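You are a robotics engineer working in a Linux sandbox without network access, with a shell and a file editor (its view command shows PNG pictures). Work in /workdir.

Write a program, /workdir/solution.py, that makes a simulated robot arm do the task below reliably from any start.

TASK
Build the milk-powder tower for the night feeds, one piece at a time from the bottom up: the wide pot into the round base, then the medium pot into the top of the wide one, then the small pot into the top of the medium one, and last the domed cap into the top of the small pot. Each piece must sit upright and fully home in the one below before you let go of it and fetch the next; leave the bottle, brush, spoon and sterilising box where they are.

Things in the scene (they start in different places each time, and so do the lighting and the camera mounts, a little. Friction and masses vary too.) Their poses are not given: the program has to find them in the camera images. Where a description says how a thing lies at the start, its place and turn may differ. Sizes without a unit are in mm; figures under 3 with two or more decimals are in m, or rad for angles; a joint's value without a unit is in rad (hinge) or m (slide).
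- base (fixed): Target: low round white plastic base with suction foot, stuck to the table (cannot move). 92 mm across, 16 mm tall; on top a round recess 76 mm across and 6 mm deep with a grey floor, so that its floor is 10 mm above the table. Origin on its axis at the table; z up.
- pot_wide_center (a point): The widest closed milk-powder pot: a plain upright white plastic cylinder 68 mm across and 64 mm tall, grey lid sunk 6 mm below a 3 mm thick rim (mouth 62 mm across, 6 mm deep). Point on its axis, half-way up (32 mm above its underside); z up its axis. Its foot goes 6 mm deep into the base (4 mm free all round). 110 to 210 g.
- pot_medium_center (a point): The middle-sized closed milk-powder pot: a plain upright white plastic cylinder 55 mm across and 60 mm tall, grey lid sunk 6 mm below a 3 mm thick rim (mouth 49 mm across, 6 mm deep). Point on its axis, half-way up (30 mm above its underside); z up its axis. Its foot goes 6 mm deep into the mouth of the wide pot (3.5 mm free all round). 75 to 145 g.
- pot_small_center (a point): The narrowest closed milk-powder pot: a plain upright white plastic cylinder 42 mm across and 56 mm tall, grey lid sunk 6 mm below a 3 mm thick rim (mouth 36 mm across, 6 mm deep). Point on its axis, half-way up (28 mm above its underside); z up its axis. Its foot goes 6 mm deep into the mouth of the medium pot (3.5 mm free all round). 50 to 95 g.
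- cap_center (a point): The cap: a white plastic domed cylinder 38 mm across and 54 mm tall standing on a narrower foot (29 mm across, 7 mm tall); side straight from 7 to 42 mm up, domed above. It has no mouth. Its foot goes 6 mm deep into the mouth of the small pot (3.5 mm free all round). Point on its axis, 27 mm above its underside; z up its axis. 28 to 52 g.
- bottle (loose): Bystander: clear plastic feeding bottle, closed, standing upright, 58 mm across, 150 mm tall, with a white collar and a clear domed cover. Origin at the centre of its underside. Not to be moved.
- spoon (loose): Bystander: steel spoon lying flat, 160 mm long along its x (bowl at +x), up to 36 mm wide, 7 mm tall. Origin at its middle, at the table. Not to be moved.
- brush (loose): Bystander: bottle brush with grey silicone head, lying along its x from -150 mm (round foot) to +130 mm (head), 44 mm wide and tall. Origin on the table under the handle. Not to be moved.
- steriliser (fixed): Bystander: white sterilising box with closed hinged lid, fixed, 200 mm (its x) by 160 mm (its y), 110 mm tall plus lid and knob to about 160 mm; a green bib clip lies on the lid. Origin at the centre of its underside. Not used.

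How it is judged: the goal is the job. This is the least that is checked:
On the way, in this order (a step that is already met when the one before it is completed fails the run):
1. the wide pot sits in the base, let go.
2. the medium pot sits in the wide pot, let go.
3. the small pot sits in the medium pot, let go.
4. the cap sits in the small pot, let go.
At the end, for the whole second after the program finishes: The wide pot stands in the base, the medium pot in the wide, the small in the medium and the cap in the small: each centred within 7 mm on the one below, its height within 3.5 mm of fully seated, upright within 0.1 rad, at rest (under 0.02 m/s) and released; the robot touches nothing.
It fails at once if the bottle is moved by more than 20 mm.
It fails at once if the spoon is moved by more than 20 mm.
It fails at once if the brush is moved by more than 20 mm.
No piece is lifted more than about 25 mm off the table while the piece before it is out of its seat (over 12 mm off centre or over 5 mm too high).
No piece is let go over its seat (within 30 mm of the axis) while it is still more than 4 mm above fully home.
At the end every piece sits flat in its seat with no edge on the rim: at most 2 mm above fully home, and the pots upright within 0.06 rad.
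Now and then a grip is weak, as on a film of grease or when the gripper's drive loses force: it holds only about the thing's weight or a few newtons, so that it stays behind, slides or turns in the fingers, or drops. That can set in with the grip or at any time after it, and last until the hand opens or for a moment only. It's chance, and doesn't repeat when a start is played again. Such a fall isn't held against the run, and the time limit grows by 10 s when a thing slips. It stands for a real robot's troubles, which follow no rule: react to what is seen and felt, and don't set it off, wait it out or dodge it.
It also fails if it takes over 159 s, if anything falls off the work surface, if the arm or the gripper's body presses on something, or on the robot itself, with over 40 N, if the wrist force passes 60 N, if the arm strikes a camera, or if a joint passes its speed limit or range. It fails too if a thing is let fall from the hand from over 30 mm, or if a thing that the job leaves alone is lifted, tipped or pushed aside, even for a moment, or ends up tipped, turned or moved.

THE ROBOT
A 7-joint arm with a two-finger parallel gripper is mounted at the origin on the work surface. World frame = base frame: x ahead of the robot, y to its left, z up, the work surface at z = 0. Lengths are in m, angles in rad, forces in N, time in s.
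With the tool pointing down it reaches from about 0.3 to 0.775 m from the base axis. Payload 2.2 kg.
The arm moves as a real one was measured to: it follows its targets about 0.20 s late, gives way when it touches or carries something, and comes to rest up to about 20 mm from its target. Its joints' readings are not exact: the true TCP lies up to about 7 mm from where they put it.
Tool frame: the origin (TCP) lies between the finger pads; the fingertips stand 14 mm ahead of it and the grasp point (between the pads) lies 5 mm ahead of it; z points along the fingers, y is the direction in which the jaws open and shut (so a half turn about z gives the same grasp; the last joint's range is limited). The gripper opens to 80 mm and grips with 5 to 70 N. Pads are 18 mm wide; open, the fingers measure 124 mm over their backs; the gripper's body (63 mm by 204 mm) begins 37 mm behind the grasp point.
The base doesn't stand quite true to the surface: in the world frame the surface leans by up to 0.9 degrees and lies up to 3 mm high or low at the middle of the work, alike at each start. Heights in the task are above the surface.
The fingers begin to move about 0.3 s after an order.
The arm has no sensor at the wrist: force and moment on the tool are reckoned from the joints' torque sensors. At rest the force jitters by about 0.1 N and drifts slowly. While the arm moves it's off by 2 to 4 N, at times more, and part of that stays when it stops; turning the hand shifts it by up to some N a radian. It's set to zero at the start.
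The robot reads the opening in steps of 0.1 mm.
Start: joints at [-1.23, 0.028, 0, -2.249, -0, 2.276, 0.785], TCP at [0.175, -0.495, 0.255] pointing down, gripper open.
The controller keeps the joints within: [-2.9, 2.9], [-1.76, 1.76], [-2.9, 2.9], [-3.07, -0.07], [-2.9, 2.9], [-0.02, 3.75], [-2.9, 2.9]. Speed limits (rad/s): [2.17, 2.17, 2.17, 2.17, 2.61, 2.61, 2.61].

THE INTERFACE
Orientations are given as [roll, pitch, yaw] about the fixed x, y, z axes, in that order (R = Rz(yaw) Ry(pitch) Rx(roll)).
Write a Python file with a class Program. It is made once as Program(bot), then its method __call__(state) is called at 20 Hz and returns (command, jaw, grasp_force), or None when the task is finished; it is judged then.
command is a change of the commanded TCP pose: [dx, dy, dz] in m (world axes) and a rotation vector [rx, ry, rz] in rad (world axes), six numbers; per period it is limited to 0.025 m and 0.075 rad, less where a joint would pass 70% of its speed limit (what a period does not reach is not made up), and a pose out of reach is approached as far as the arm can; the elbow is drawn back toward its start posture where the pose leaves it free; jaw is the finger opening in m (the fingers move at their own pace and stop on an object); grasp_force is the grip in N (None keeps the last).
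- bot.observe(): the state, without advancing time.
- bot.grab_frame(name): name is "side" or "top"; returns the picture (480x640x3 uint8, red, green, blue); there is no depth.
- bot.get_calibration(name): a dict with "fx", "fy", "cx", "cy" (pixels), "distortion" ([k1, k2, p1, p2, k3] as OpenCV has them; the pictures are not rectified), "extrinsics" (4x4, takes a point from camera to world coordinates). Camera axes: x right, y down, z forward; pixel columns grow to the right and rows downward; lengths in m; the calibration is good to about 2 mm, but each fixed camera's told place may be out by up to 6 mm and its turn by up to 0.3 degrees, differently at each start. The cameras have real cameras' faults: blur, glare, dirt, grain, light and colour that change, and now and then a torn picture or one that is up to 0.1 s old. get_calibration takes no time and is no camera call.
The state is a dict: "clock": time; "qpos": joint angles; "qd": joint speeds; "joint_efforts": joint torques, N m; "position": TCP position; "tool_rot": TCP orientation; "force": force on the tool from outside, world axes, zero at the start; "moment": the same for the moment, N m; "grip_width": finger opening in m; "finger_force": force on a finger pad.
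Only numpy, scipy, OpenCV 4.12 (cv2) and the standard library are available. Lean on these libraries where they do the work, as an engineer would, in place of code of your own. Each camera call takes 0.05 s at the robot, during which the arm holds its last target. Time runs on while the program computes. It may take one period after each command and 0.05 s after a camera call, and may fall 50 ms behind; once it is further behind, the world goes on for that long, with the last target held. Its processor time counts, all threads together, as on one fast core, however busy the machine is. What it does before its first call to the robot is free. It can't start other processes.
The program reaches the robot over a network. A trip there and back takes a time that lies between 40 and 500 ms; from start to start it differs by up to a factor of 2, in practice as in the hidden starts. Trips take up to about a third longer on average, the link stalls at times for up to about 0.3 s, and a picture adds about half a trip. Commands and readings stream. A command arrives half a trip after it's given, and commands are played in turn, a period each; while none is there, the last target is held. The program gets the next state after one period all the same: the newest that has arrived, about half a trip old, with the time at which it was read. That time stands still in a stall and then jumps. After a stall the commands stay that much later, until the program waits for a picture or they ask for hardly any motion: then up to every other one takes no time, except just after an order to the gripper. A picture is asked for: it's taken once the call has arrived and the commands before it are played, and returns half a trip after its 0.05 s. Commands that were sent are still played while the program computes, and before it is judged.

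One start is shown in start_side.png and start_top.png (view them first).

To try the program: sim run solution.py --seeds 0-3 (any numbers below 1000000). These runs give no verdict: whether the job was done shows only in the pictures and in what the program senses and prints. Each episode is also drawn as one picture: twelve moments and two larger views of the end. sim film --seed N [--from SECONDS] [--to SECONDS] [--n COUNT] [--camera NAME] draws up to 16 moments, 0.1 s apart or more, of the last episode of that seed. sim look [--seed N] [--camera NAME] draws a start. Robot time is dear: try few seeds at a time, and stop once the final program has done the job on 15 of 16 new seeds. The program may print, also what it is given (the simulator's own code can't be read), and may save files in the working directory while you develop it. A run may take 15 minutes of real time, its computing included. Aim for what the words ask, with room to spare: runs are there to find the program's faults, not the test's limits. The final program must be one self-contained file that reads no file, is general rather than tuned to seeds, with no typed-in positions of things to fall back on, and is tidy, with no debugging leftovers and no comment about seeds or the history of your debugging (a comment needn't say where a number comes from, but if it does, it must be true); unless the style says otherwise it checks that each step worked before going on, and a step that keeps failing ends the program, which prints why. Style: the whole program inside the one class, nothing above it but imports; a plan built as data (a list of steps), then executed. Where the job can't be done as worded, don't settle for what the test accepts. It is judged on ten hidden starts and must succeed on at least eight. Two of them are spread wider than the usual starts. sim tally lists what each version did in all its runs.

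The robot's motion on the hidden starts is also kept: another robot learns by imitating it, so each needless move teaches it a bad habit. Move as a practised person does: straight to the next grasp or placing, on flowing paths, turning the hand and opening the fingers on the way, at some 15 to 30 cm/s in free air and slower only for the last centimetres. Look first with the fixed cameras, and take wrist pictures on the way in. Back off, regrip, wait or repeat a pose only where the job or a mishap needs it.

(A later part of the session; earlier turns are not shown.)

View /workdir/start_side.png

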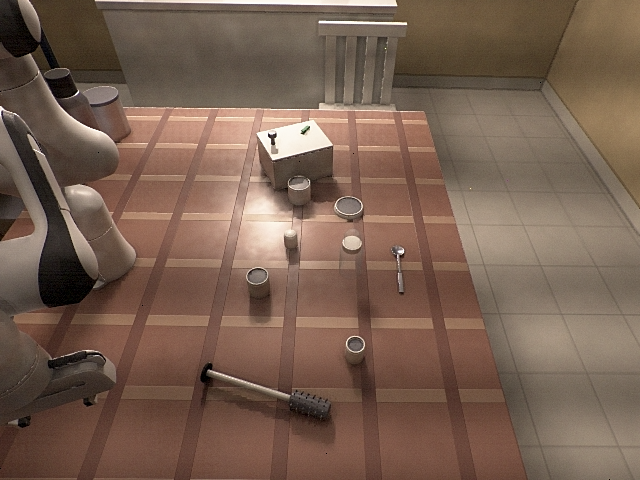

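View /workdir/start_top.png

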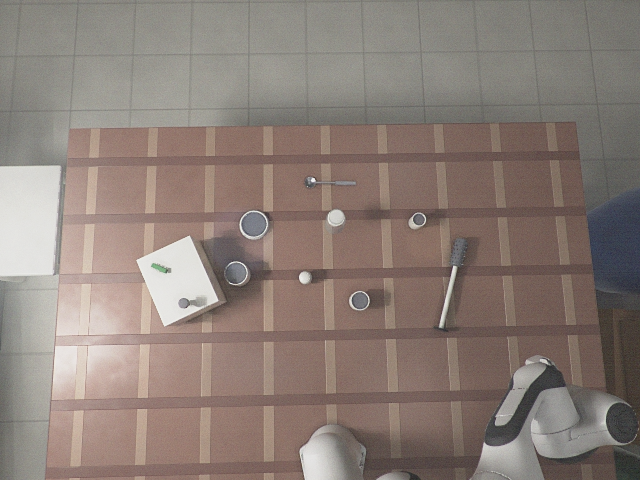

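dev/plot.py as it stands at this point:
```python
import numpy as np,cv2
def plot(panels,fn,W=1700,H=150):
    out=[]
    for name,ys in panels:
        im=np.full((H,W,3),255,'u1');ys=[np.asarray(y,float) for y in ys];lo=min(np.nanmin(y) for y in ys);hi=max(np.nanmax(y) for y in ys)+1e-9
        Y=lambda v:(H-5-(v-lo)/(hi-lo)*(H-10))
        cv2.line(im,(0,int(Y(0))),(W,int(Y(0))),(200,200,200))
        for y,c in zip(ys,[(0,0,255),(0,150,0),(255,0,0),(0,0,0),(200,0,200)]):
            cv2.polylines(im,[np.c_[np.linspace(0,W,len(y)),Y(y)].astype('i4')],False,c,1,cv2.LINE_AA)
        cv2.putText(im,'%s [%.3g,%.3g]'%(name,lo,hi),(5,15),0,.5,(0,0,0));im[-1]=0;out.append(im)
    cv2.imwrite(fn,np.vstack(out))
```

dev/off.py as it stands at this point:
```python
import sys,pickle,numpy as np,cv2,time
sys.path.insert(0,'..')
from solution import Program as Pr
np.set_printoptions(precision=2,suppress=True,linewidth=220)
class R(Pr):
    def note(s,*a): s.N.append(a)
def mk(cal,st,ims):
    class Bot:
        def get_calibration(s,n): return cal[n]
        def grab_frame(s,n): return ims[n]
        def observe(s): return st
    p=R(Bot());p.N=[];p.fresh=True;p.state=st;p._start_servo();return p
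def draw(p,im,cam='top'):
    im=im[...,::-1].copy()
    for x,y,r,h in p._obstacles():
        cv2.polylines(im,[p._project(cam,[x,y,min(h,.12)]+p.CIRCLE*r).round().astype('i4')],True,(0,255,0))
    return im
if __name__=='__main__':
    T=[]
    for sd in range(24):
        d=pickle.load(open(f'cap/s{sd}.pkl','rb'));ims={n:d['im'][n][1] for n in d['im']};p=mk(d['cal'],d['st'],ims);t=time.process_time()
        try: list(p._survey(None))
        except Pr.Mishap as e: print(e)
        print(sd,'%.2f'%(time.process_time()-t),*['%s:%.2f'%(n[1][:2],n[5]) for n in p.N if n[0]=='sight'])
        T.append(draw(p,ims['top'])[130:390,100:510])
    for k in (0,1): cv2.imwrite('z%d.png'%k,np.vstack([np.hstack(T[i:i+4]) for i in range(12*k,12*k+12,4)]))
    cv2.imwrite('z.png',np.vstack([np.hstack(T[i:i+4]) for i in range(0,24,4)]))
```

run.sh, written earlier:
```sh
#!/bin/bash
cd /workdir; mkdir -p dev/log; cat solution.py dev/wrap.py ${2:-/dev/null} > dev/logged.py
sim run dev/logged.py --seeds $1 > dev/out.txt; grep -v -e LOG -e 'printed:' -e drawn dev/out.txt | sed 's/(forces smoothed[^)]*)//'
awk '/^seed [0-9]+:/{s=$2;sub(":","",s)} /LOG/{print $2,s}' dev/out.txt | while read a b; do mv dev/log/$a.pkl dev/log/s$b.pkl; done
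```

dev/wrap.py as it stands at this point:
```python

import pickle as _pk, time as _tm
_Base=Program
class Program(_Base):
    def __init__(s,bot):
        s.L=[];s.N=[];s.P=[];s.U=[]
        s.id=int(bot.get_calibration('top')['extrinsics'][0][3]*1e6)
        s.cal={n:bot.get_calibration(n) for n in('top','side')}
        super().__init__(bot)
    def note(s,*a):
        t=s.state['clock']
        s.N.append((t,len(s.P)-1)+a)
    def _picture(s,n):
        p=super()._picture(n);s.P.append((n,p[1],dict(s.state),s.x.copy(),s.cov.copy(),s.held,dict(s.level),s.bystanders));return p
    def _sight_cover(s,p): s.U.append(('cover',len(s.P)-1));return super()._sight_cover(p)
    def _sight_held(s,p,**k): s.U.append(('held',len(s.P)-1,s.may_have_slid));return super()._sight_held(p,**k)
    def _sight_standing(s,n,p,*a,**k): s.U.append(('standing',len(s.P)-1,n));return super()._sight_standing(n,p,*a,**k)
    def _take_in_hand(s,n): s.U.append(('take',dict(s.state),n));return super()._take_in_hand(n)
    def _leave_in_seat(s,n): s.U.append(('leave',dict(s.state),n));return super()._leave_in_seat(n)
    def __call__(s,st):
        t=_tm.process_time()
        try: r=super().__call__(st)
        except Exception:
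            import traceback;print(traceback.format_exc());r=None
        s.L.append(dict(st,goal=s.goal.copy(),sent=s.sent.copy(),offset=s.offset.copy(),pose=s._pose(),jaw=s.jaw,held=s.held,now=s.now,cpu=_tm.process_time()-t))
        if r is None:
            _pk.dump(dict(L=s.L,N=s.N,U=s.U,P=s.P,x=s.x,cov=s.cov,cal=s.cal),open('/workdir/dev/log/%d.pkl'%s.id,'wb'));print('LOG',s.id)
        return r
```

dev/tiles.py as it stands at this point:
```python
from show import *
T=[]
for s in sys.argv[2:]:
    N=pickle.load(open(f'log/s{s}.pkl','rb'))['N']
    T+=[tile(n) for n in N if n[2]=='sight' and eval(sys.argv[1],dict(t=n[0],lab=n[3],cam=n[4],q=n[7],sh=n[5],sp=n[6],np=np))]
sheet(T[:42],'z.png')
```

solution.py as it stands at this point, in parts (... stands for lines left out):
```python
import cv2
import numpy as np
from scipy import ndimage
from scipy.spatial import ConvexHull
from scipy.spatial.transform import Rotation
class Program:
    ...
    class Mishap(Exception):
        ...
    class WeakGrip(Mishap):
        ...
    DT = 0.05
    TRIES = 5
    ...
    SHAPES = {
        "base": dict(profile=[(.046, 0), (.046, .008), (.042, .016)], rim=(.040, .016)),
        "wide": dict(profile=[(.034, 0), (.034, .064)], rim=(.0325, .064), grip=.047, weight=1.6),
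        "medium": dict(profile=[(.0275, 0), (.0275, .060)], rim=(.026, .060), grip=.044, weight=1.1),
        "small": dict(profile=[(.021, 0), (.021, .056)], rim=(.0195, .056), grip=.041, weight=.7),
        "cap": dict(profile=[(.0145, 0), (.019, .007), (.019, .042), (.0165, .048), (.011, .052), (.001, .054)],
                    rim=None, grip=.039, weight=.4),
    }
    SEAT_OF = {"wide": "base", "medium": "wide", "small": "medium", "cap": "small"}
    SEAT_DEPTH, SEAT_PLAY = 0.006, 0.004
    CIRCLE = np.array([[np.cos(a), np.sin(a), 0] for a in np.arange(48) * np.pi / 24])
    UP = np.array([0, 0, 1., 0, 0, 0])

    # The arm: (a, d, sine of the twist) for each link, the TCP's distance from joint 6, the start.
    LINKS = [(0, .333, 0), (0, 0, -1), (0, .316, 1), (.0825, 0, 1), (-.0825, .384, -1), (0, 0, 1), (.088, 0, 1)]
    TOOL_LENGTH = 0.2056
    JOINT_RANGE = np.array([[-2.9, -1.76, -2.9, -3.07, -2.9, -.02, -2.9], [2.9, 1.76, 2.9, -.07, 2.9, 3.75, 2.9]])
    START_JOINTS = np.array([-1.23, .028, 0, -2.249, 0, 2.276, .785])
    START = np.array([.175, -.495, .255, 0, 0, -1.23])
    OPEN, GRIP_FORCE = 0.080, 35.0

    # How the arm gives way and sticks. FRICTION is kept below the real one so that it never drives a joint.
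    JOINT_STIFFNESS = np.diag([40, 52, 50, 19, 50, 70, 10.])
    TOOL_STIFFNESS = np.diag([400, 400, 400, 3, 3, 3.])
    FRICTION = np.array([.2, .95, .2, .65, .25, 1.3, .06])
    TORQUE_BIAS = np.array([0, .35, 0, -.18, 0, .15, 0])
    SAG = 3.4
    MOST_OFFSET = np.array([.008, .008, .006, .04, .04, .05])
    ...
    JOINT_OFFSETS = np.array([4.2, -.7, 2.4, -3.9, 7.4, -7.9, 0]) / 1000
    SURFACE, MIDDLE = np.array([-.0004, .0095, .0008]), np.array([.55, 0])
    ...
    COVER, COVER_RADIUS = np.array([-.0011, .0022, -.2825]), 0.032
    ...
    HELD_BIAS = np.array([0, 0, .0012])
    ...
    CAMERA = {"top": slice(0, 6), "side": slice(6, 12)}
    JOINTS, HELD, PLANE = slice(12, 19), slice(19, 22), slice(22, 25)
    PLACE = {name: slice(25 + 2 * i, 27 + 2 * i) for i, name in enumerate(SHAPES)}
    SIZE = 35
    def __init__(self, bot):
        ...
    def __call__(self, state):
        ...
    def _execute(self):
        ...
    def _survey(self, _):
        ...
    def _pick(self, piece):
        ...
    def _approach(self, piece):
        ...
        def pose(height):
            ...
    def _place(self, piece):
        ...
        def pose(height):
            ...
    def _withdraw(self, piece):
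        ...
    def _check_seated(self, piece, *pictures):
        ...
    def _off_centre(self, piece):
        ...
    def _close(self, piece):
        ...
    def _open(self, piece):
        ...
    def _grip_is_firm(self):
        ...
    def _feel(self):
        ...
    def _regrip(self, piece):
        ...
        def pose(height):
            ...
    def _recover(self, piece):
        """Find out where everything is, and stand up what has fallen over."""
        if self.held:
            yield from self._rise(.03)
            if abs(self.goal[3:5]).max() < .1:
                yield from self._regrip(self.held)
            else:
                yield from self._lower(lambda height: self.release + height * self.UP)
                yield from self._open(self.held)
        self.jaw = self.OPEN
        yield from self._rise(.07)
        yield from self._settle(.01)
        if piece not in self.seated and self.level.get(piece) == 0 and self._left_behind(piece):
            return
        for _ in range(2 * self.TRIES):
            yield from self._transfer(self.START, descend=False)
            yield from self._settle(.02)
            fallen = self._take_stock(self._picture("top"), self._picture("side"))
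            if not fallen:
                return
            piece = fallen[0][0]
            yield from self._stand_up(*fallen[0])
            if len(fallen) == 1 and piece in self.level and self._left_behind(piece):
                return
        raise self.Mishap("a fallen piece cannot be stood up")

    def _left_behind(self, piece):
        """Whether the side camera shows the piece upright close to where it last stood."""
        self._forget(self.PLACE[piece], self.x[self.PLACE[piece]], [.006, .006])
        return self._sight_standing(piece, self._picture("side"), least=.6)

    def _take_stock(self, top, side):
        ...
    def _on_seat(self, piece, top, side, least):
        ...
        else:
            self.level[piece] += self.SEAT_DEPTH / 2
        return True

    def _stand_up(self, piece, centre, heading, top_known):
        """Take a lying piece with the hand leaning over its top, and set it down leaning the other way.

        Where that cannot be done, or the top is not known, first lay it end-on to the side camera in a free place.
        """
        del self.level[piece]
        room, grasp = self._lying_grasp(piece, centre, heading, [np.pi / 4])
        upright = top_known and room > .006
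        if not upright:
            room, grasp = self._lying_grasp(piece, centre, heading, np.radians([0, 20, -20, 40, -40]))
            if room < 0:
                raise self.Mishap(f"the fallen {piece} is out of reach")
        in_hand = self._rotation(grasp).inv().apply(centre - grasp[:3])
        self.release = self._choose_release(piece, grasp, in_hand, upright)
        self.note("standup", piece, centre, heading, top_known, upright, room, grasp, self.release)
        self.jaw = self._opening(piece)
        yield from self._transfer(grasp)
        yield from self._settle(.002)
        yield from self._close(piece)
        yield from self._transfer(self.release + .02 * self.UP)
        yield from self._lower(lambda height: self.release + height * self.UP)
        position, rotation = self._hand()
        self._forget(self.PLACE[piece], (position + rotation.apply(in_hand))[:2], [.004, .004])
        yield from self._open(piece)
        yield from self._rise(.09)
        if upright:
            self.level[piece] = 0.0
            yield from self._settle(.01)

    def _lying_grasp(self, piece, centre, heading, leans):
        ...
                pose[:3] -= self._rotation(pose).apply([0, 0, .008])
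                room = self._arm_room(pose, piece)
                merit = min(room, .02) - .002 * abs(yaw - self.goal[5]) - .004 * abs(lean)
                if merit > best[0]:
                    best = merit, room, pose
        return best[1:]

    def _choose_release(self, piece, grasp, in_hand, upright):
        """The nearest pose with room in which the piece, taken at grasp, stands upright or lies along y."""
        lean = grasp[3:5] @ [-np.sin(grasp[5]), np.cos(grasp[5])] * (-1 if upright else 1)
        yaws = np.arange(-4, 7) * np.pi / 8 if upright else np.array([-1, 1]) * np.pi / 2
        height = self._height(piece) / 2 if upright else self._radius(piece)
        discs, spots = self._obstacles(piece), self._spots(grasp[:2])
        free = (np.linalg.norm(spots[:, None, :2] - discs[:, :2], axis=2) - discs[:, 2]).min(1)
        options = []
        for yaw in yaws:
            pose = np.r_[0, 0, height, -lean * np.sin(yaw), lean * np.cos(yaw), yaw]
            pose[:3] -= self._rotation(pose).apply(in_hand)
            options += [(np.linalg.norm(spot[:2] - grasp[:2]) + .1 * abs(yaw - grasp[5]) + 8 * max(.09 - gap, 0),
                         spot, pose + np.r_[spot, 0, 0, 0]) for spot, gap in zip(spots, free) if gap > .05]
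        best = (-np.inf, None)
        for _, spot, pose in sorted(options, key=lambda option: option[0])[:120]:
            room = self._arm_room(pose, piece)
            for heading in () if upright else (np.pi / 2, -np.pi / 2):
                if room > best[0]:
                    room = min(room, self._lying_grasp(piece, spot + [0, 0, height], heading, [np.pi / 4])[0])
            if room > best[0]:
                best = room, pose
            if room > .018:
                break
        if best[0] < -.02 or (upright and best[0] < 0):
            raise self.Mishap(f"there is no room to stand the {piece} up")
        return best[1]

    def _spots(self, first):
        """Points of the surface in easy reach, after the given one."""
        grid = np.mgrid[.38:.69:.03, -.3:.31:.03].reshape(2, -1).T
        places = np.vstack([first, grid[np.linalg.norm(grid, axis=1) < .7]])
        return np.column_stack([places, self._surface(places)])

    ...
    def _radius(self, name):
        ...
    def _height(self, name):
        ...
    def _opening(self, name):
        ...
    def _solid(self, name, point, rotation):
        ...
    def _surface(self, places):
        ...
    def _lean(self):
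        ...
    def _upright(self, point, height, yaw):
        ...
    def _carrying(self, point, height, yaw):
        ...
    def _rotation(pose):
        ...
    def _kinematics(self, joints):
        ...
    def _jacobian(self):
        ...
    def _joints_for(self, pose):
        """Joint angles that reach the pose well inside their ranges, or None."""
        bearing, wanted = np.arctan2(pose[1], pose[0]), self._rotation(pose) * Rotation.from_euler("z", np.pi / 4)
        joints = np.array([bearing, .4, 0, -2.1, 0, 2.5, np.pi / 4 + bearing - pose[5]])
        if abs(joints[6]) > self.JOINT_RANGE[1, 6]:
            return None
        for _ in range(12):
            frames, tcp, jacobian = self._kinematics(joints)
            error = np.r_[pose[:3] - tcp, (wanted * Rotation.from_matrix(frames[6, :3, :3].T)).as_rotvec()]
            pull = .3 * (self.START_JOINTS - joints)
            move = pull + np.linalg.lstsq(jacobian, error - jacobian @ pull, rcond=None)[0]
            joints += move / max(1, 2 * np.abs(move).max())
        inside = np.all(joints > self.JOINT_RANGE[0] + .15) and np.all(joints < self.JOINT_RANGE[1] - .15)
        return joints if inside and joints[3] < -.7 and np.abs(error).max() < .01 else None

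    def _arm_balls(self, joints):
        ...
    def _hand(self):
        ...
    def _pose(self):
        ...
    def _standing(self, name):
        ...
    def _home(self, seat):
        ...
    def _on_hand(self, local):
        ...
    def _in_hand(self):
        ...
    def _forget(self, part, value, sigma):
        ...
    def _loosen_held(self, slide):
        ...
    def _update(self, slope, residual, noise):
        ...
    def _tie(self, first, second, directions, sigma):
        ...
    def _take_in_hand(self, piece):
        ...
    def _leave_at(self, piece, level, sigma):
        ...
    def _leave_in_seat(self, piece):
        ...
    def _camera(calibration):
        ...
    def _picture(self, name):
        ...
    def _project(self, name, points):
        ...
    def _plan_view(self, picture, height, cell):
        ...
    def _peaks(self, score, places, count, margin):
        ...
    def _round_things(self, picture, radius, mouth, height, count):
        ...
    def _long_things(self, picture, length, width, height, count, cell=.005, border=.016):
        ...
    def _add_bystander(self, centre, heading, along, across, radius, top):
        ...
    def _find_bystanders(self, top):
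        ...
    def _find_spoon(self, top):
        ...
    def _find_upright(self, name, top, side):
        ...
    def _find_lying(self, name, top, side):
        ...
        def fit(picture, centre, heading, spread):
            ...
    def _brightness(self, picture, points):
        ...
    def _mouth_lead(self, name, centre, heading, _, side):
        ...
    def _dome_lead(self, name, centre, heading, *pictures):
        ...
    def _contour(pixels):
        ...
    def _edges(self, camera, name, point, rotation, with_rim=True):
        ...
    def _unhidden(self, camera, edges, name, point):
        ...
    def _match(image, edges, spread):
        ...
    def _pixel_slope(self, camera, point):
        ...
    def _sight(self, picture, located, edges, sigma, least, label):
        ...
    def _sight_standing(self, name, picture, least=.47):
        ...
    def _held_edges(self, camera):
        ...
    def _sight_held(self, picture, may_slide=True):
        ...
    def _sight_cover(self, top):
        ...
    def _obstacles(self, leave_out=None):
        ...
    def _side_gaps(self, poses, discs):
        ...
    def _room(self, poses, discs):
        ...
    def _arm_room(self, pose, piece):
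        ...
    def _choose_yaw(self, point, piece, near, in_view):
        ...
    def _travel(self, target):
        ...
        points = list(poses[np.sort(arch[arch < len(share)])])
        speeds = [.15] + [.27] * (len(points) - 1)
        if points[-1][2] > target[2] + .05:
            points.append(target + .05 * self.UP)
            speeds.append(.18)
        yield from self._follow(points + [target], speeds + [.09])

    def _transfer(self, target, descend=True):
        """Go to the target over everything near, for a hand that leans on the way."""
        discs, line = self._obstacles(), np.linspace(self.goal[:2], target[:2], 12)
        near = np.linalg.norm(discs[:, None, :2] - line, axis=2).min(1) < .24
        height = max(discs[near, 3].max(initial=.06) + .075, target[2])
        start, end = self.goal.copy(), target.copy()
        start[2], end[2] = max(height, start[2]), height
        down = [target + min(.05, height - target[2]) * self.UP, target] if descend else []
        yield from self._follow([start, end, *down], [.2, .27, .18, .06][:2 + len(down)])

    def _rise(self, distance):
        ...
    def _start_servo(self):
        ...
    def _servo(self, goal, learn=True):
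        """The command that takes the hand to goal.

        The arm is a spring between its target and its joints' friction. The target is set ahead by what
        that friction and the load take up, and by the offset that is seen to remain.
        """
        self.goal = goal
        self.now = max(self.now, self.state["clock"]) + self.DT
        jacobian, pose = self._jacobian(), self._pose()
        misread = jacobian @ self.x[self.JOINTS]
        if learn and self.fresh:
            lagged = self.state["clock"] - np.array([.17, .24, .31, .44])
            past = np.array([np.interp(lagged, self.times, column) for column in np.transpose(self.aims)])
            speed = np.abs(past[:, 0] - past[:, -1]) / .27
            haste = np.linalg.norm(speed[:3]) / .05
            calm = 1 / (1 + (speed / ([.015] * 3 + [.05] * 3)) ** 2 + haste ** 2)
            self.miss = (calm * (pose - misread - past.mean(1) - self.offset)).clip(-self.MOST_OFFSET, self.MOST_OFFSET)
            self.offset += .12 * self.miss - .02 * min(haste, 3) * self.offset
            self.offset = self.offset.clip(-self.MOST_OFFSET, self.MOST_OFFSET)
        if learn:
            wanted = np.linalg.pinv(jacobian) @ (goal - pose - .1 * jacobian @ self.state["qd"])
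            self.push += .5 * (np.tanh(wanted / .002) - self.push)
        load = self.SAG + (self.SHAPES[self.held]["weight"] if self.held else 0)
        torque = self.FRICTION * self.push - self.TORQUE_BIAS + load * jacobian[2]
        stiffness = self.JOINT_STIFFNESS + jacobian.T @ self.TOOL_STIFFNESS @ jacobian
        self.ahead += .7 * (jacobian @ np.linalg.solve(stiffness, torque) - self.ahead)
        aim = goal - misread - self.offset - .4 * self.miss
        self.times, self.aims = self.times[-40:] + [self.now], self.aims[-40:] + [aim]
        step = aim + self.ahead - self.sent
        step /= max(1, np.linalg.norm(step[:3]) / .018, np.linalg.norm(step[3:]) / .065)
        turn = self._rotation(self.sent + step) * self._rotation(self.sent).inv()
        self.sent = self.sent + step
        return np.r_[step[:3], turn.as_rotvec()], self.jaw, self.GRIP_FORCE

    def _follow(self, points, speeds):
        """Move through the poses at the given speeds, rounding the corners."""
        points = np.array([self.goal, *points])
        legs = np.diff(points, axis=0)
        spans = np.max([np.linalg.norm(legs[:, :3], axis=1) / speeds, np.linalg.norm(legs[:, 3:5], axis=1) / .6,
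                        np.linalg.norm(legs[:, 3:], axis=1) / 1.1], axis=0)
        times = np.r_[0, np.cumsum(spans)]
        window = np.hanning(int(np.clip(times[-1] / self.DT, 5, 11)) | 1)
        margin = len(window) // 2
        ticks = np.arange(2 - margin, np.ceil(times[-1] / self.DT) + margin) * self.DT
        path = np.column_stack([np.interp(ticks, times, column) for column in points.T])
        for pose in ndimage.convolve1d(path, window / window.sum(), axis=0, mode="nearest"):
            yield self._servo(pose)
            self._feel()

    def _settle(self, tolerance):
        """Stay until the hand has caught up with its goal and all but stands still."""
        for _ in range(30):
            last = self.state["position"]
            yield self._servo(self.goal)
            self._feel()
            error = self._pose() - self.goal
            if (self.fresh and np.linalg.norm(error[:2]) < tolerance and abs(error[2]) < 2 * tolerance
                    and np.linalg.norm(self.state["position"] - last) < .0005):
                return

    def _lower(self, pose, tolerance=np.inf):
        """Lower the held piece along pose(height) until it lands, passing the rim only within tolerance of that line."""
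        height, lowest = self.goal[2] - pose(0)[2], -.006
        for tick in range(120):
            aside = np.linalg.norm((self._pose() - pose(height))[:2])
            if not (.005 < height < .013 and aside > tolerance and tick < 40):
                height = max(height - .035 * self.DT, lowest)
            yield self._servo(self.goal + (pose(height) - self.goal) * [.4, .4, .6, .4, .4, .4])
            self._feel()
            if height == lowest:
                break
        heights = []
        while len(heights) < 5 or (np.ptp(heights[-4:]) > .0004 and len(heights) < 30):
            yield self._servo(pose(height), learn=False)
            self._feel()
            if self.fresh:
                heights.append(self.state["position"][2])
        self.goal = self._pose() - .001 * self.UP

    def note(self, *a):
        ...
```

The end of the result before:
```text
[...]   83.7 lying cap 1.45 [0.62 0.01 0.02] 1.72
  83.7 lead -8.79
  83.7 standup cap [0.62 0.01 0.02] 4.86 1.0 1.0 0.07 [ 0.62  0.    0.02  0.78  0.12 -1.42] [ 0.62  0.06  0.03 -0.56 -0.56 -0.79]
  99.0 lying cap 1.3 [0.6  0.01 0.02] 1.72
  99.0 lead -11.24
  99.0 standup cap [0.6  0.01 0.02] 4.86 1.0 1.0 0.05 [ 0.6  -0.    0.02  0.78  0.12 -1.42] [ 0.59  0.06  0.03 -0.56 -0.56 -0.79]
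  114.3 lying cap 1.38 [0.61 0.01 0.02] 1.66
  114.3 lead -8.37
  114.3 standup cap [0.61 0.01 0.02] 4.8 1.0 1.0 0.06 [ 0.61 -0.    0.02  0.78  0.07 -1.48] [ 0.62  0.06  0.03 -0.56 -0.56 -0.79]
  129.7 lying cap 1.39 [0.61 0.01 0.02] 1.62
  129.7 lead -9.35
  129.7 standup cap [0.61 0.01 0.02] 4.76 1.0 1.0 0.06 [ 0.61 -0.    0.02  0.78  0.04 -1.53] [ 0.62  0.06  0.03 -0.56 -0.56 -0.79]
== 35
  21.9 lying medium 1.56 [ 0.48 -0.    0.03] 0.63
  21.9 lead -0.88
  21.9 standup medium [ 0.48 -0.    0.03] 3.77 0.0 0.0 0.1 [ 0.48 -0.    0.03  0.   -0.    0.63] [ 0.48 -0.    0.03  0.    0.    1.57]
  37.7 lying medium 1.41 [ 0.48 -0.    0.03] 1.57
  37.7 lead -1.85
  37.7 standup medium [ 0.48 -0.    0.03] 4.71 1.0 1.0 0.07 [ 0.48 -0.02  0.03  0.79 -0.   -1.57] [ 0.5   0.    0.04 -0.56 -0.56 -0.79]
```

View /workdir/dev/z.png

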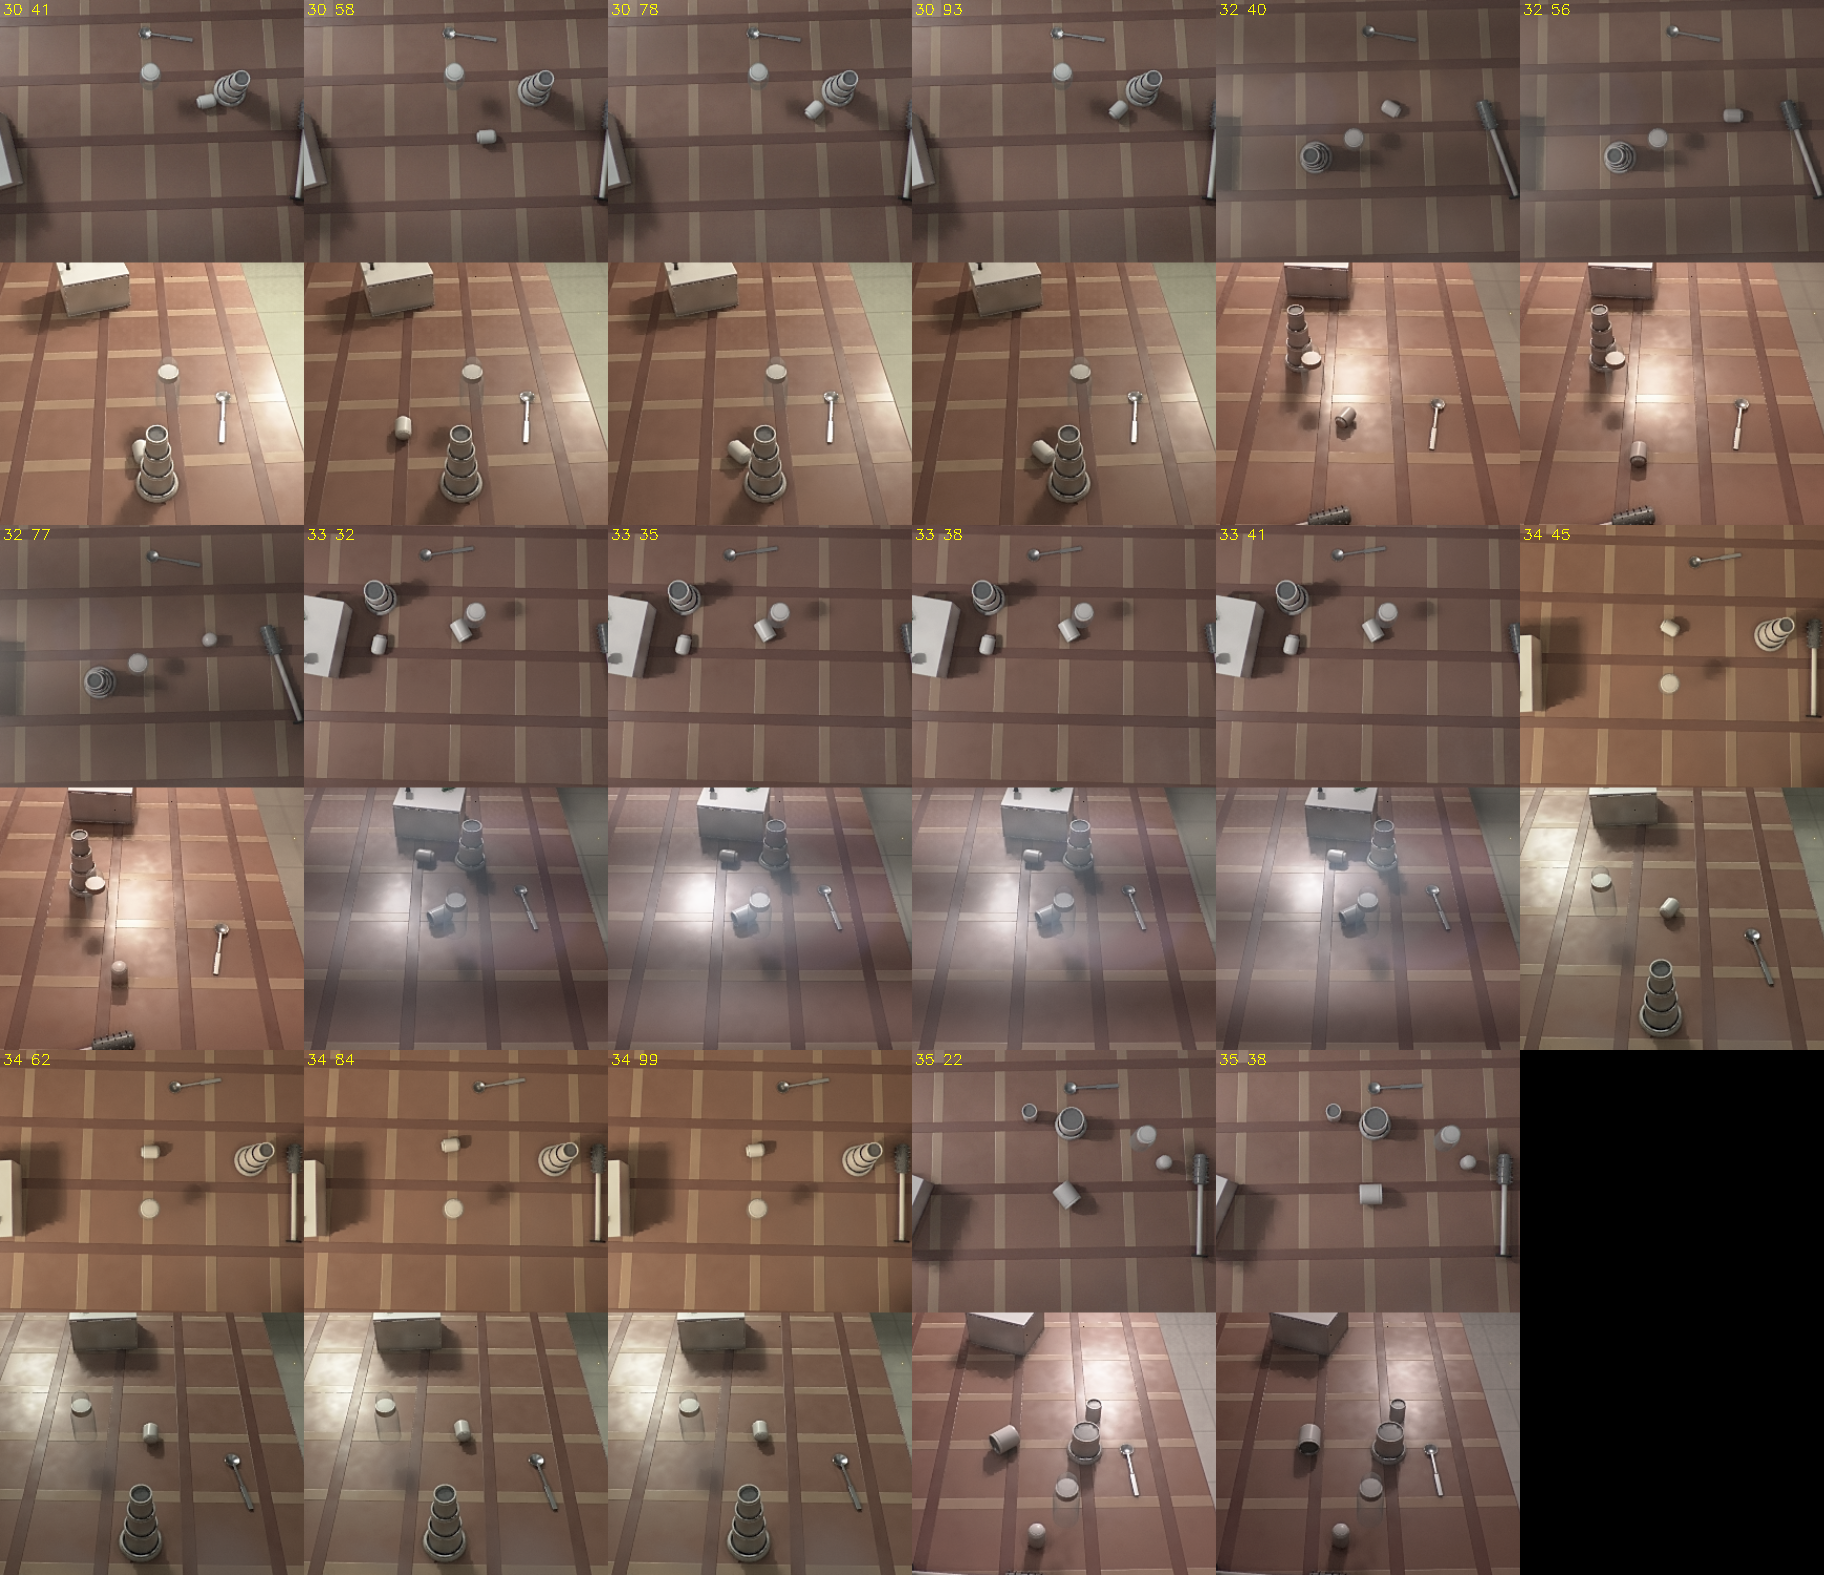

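```bash
cd /workdir/dev; python3 - <<'E'
import pickle,numpy as np
from plot import plot
L=[l for l in pickle.load(open('log/s34.pkl','rb'))['L'] if 40<l['clock']<93];g=lambda k:np.array([l[k] for l in L]);e=g('pose')-g('goal')
plot([('goal',g('goal')[:,:3].T),('rot',g('goal')[:,3:].T),('err',np.clip(e[:,:3],-.03,.03).T),('rerr',np.clip(e[:,3:],-.2,.2).T),('off',g('offset')[:,:3].T),('qd',g('qd')[:,[0,2,4,5,6]].T),('q',g('qpos')[:,[0,2,4,5,6]].T),('F',g('force').T),('w',[g('grip_width')])],'p.png',H=130)
E
```

View /workdir/dev/p.png

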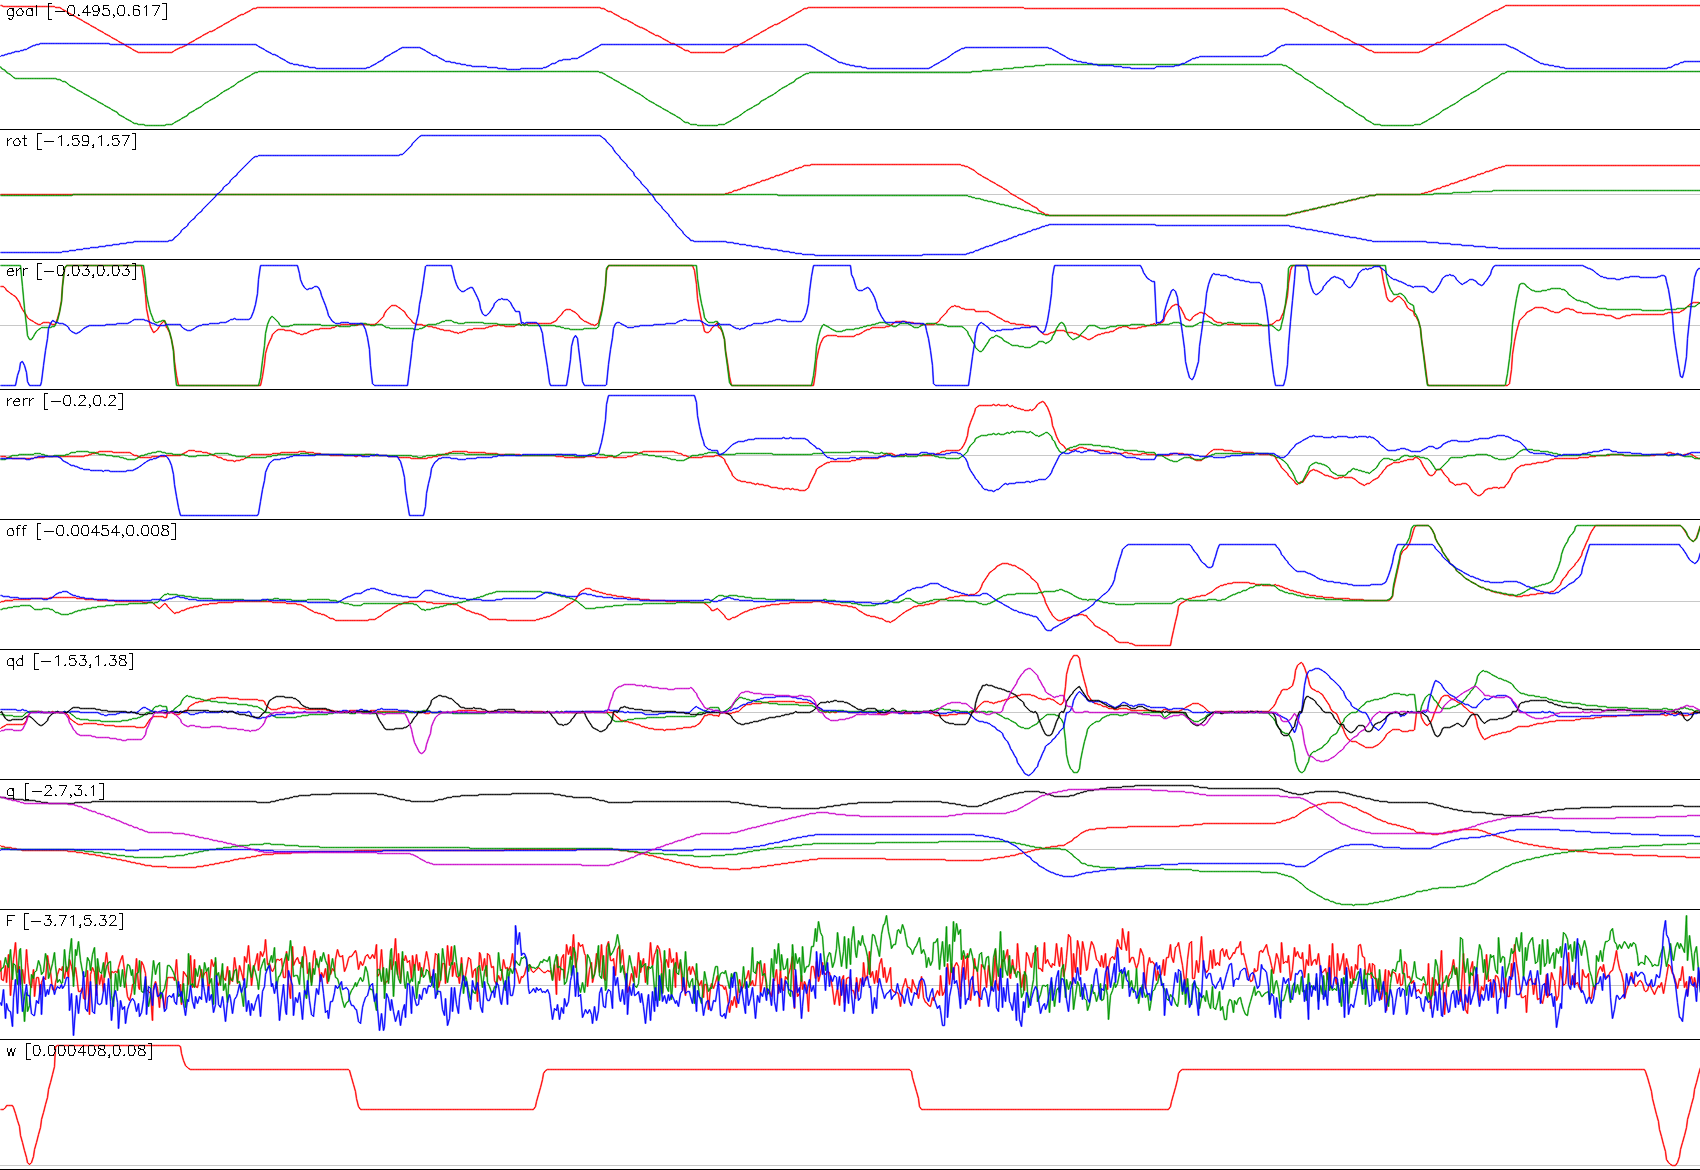

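```bash
cd /workdir; python3 - <<'E'
s=open('solution.py').read()
def rep(a,b):
    global s
    assert s.count(a)==1,a
    s=s.replace(a,b)
def sect(a,b,new):
    global s
    i=s.index(a);j=s.index(b,i);s=s[:i]+new+s[j:]
rep('''        if abs(joints[6]) > self.JOINT_RANGE[1, 6]:
            return None
''','''        # Leaning toward the robot would straighten the wrist into its singularity.
        if abs(joints[6]) > self.JOINT_RANGE[1, 6] or pose[3:5] @ [-np.sin(bearing), np.cos(bearing)] < -.2:
            return None
''')
rep('''        step /= max(1, np.linalg.norm(step[:3]) / .018, np.linalg.norm(step[3:]) / .065)
''','''        self.overload = max(1, np.linalg.norm(step[:3]) / .02, np.linalg.norm(step[3:]) / .07,
                            np.abs(inverse @ step).max() / (self.JOINT_SPEED * self.DT))
        step /= self.overload
''')
rep('''        misread = jacobian @ self.x[self.JOINTS]
''','''        misread, inverse = jacobian @ self.x[self.JOINTS], np.linalg.pinv(jacobian)
''')
rep("wanted = np.linalg.pinv(jacobian) @","wanted = inverse @")
rep("    OPEN, GRIP_FORCE","    JOINT_SPEED = 1.25\n    OPEN, GRIP_FORCE")
rep('''            yield self._servo(pose)
            self._feel()
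''','''            for _ in range(6):
                yield self._servo(pose)
                self._feel()
                if self.overload < 1.6:
                    break
''')
sect("    def _settle(self","    def _lower(",'''    def _settle(self, tolerance):
        """Stay until the hand has caught up with its goal and all but stands still."""
        for _ in range(2):
            for _ in range(30):
                last = self.state["position"]
                yield self._servo(self.goal)
                self._feel()
                error = self._pose() - self.goal
                if (self.fresh and np.linalg.norm(error[:2]) < tolerance and abs(error[2]) < 2 * tolerance
                        and np.linalg.norm(self.state["position"] - last) < .0005):
                    return
            if np.linalg.norm(error[:3]) < tolerance + .003:
                return
            # The controller has cut some commands short, so its target is not where it was sent.
            self.note("resync", error)
            self.sent += error + self.offset
            self.offset[:] = 0
        raise self.Mishap("the hand does not reach its goal")

''')
rep('''        yield from self._transfer(grasp)
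        yield from self._settle(.002)
        yield from self._close(piece)
        yield from self._transfer(self.release + .02 * self.UP)
''','''        yield from self._transfer(grasp + .06 * self.UP)
        yield from self._settle(.005)
        yield from self._follow([grasp], [.08])
        yield from self._settle(.002)
        yield from self._close(piece)
        yield from self._transfer(self.release + .02 * self.UP)
        yield from self._settle(.005)
''')
rep('''        down = [target + min(.05, height - target[2]) * self.UP, target] if descend else []
        yield from self._follow([start, end, *down], [.2, .27, .18, .06][:2 + len(down)])
''','''        yield from self._follow([start, end, target + min(.03, height - target[2]) * self.UP, target], [.2, .27, .2, .1])
''')
rep("def _transfer(self, target, descend=True):","def _transfer(self, target):")
rep("self._transfer(self.START, descend=False)","self._transfer(self.START)")
rep("self._picture(\"side\"), least=.6)","self._picture(\"side\"), least=.56)")
rep('''        yield from self._transfer(self.START)
            yield from self._settle(.02)''','''        yield from self._transfer(self.START)
            yield from self._settle(.01)''')
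open('solution.py','w').write(s)
w=open('dev/wrap.py').read()
w=w.replace("        if r is None:\n","        if st['clock']>155: r=None\n        if r is None:\n")
open('dev/wrap.py','w').write(w)
E
dev/run.sh 30,31,34,36 dev/drop2.py || true
```

```text
seed 30: ran (52.21 s, 2.94 s of it while the program computed)
  peaks : {'wrist_N': 8.23, 'joint_speed': 0.46}
    drop cap 36.05
    At 36.8 s: the cap slipped out of the fingers.
    At 41.2 s: the fallen cap is out of reach.
    At 44.3 s: the fallen cap is out of reach.
    At 47.5 s: the fallen cap is out of reach.
    Stopped after 5 failures of one step: the fallen cap is out of reach.
seed 31: ran (76.5 s, 7.26 s of it while the program computed)
  peaks : {'wrist_N': 10.59, 'joint_speed': 0.46}
    drop cap 35.3
    At 36.0 s: the cap slipped out of the fingers.
    At 62.4 s: there is no room to stand the cap up.
    At 66.4 s: there is no room to stand the cap up.
    At 70.1 s: there is no room to stand the cap up.
    Stopped after 5 failures of one step: there is no room to stand the cap up.
seed 34: ran (50.83 s, 3.23 s of it while the program computed)
  peaks : {'wrist_N': 6.14, 'joint_speed': 0.46}
    drop cap 34.091699999999996
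    At 34.8 s: the cap slipped out of the fingers.
    At 39.5 s: there is no room to stand the cap up.
    At 42.7 s: there is no room to stand the cap up.
    At 45.5 s: there is no room to stand the cap up.
    Stopped after 5 failures of one step: there is no room to stand the cap up.
seed 36: ran (82.19 s, 1.82 s of it while the program computed)
  peaks : {'wrist_N': 11.99, 'joint_speed': 0.48}
    drop small 24.741700000000016
    At 25.4 s: the small slipped out of the fingers.
    The tower stands.
4 run
```

```bash
cd /workdir; python3 - <<'E'
s=open('solution.py').read()
def rep(a,b):
    global s
    assert s.count(a)==1,a
    s=s.replace(a,b)
def sect(a,b,new):
    global s
    i=s.index(a);j=s.index(b,i);s=s[:i]+new+s[j:]
rep('''        # Leaning toward the robot would straighten the wrist into its singularity.
        if abs(joints[6]) > self.JOINT_RANGE[1, 6] or pose[3:5] @ [-np.sin(bearing), np.cos(bearing)] < -.2:
            return None
''','''        # Leaning far, and toward the robot, would straighten the wrist into its singularity.
        inward = pose[3:5] @ [np.sin(bearing), -np.cos(bearing)]
        if abs(joints[6]) > self.JOINT_RANGE[1, 6] or inward * np.linalg.norm(pose[3:5]) > .17:
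            return None
''')
sect("    def _choose_release","    def _spots",'''    def _choose_release(self, piece, grasp, in_hand, headings):
        """The nearest pose with room in which to let go of a lying piece taken at grasp.

        With no headings it is to stand upright. Otherwise it is to lie so that it can be stood up next,
        whichever of the headings its top has now; if there are two, with an end toward the side camera.
        """
        lean = grasp[3:5] @ [-np.sin(grasp[5]), np.cos(grasp[5])] * (1 if headings else -1)
        height = self._radius(piece) if headings else self._height(piece) / 2
        discs, spots = self._obstacles(piece), self._spots(grasp[:2])
        free = (np.linalg.norm(spots[:, None, :2] - discs[:, :2], axis=2) - discs[:, 2]).min(1)
        options = []
        for turn in np.radians(np.arange(-180, 181, 15)):
            if len(headings) < 2 or abs(np.sin(headings[0] + turn)) > .8:
                yaw = grasp[5] + turn
                pose = np.r_[0, 0, height, -lean * np.sin(yaw), lean * np.cos(yaw), yaw]
                pose[:3] -= self._rotation(pose).apply(in_hand)
                options += [(np.linalg.norm(spot[:2] - grasp[:2]) + .1 * abs(turn) + 4 * max(.13 - gap, 0),
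                             spot, turn, pose + np.r_[spot, 0, 0, 0]) for spot, gap in zip(spots, free) if gap > .05]
        best_room, best = 0, None
        for count, (_, spot, turn, pose) in enumerate(sorted(options, key=lambda option: option[0])):
            room = self._arm_room(pose, piece)
            for heading in headings:
                if room > best_room:
                    room = min(room, self._lying_grasp(piece, spot + [0, 0, height], heading + turn, [np.pi / 4])[0])
            if room > best_room:
                best_room, best = room, pose
            if best_room > .025 - count * 5e-5:
                return best
        raise self.Mishap(f"there is no room to stand the {piece} up")

''')
rep("self.release = self._choose_release(piece, grasp, in_hand, upright)","headings = [] if upright else [heading] if top_known else [heading, heading + np.pi]\n        self.release = self._choose_release(piece, grasp, in_hand, headings)")
rep("if best_room > .025 - count * 5e-5:","if best_room > max(.025 - count * 5e-5, .003):")
rep("first lay it end-on to the side camera in a free place.","first lay it down in a better place.")
rep("np.radians([0, 20, -20, 40, -40])","np.radians([0, 12, -12, 23, -23, 40, -40])")
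open('solution.py','w').write(s)
E
cd dev; cat > offr.py <<'E'
from off import *
for s in sys.argv[1:]:
    d=pickle.load(open(f'log/s{s}.pkl','rb'))
    for i in sorted({n[1] for n in d['N'] if n[2]=='lying'})[-1:]:
        P=d['P'];p=mk(d['cal'],P[i][2],{});p.x=P[i][3].copy();p.cov=P[i][4].copy();p.bystanders=P[i][7];p.goal=p._pose()
        try:
            f=p._take_stock(('top',P[i-1][1]),('side',P[i][1]));print(s,f,p._obstacles()[[0,-4,-3,-2,-1]].ravel());t=time.process_time()
            next(p._stand_up(*f[0]));print('   ',p.N[-1][4:],time.process_time()-t)
        except Pr.Mishap as e: print(s,e,[round(p._lying_grasp(*f[0][:3],[a])[0],3) for a in np.radians([-40,-23,-12,0,12,23,40])])
E
OMP_NUM_THREADS=1 python3 offr.py 30 31 33 34 | sed 's/np.float[0-9]*//g'
```

```text
30 [('cap', array([ 0.64, -0.12,  0.02]), (6.133745796940267), np.True_)] [ 0.66 -0.01  0.03  0.15  0.63 -0.23  0.03  0.07  0.63 -0.23  0.03  0.13  0.63 -0.23  0.02  0.18  0.64 -0.12  0.02  0.05]
30 the fallen cap is out of reach [-1, (-0.012), (-0.018), (-0.02), (-0.017), (-0.015), -1]
31 [('cap', array([0.44, 0.09, 0.02]), (4.697108735504349), np.True_)] [ 0.67 -0.19  0.03  0.15  0.58  0.24  0.03  0.07  0.58  0.25  0.03  0.13  0.58  0.25  0.02  0.18  0.44  0.09  0.02  0.05]
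    (np.True_, np.True_, (0.12934420398332805), array([ 0.44,  0.08,  0.02,  0.79, -0.01, -1.59]), array([ 0.44,  0.08,  0.03,  0.79, -0.01,  1.56])) 0.5451482090000002
33 the small is not to be seen [(0.033), (0.099), (0.106), (0.092), (0.07), (0.054), (0.036)]
34 [('cap', array([ 0.62, -0.02,  0.02]), (4.62294947014537), np.True_)] [ 0.43 -0.    0.03  0.15  0.58 -0.29  0.03  0.07  0.58 -0.29  0.03  0.13  0.58 -0.29  0.02  0.18  0.62 -0.02  0.02  0.05]
    (np.True_, np.True_, (0.03257864272400149), array([ 0.62, -0.03,  0.02,  0.78, -0.07, -1.66]), array([ 0.62, -0.03,  0.03,  0.78, -0.07,  1.48])) 0.5143622529999998
```

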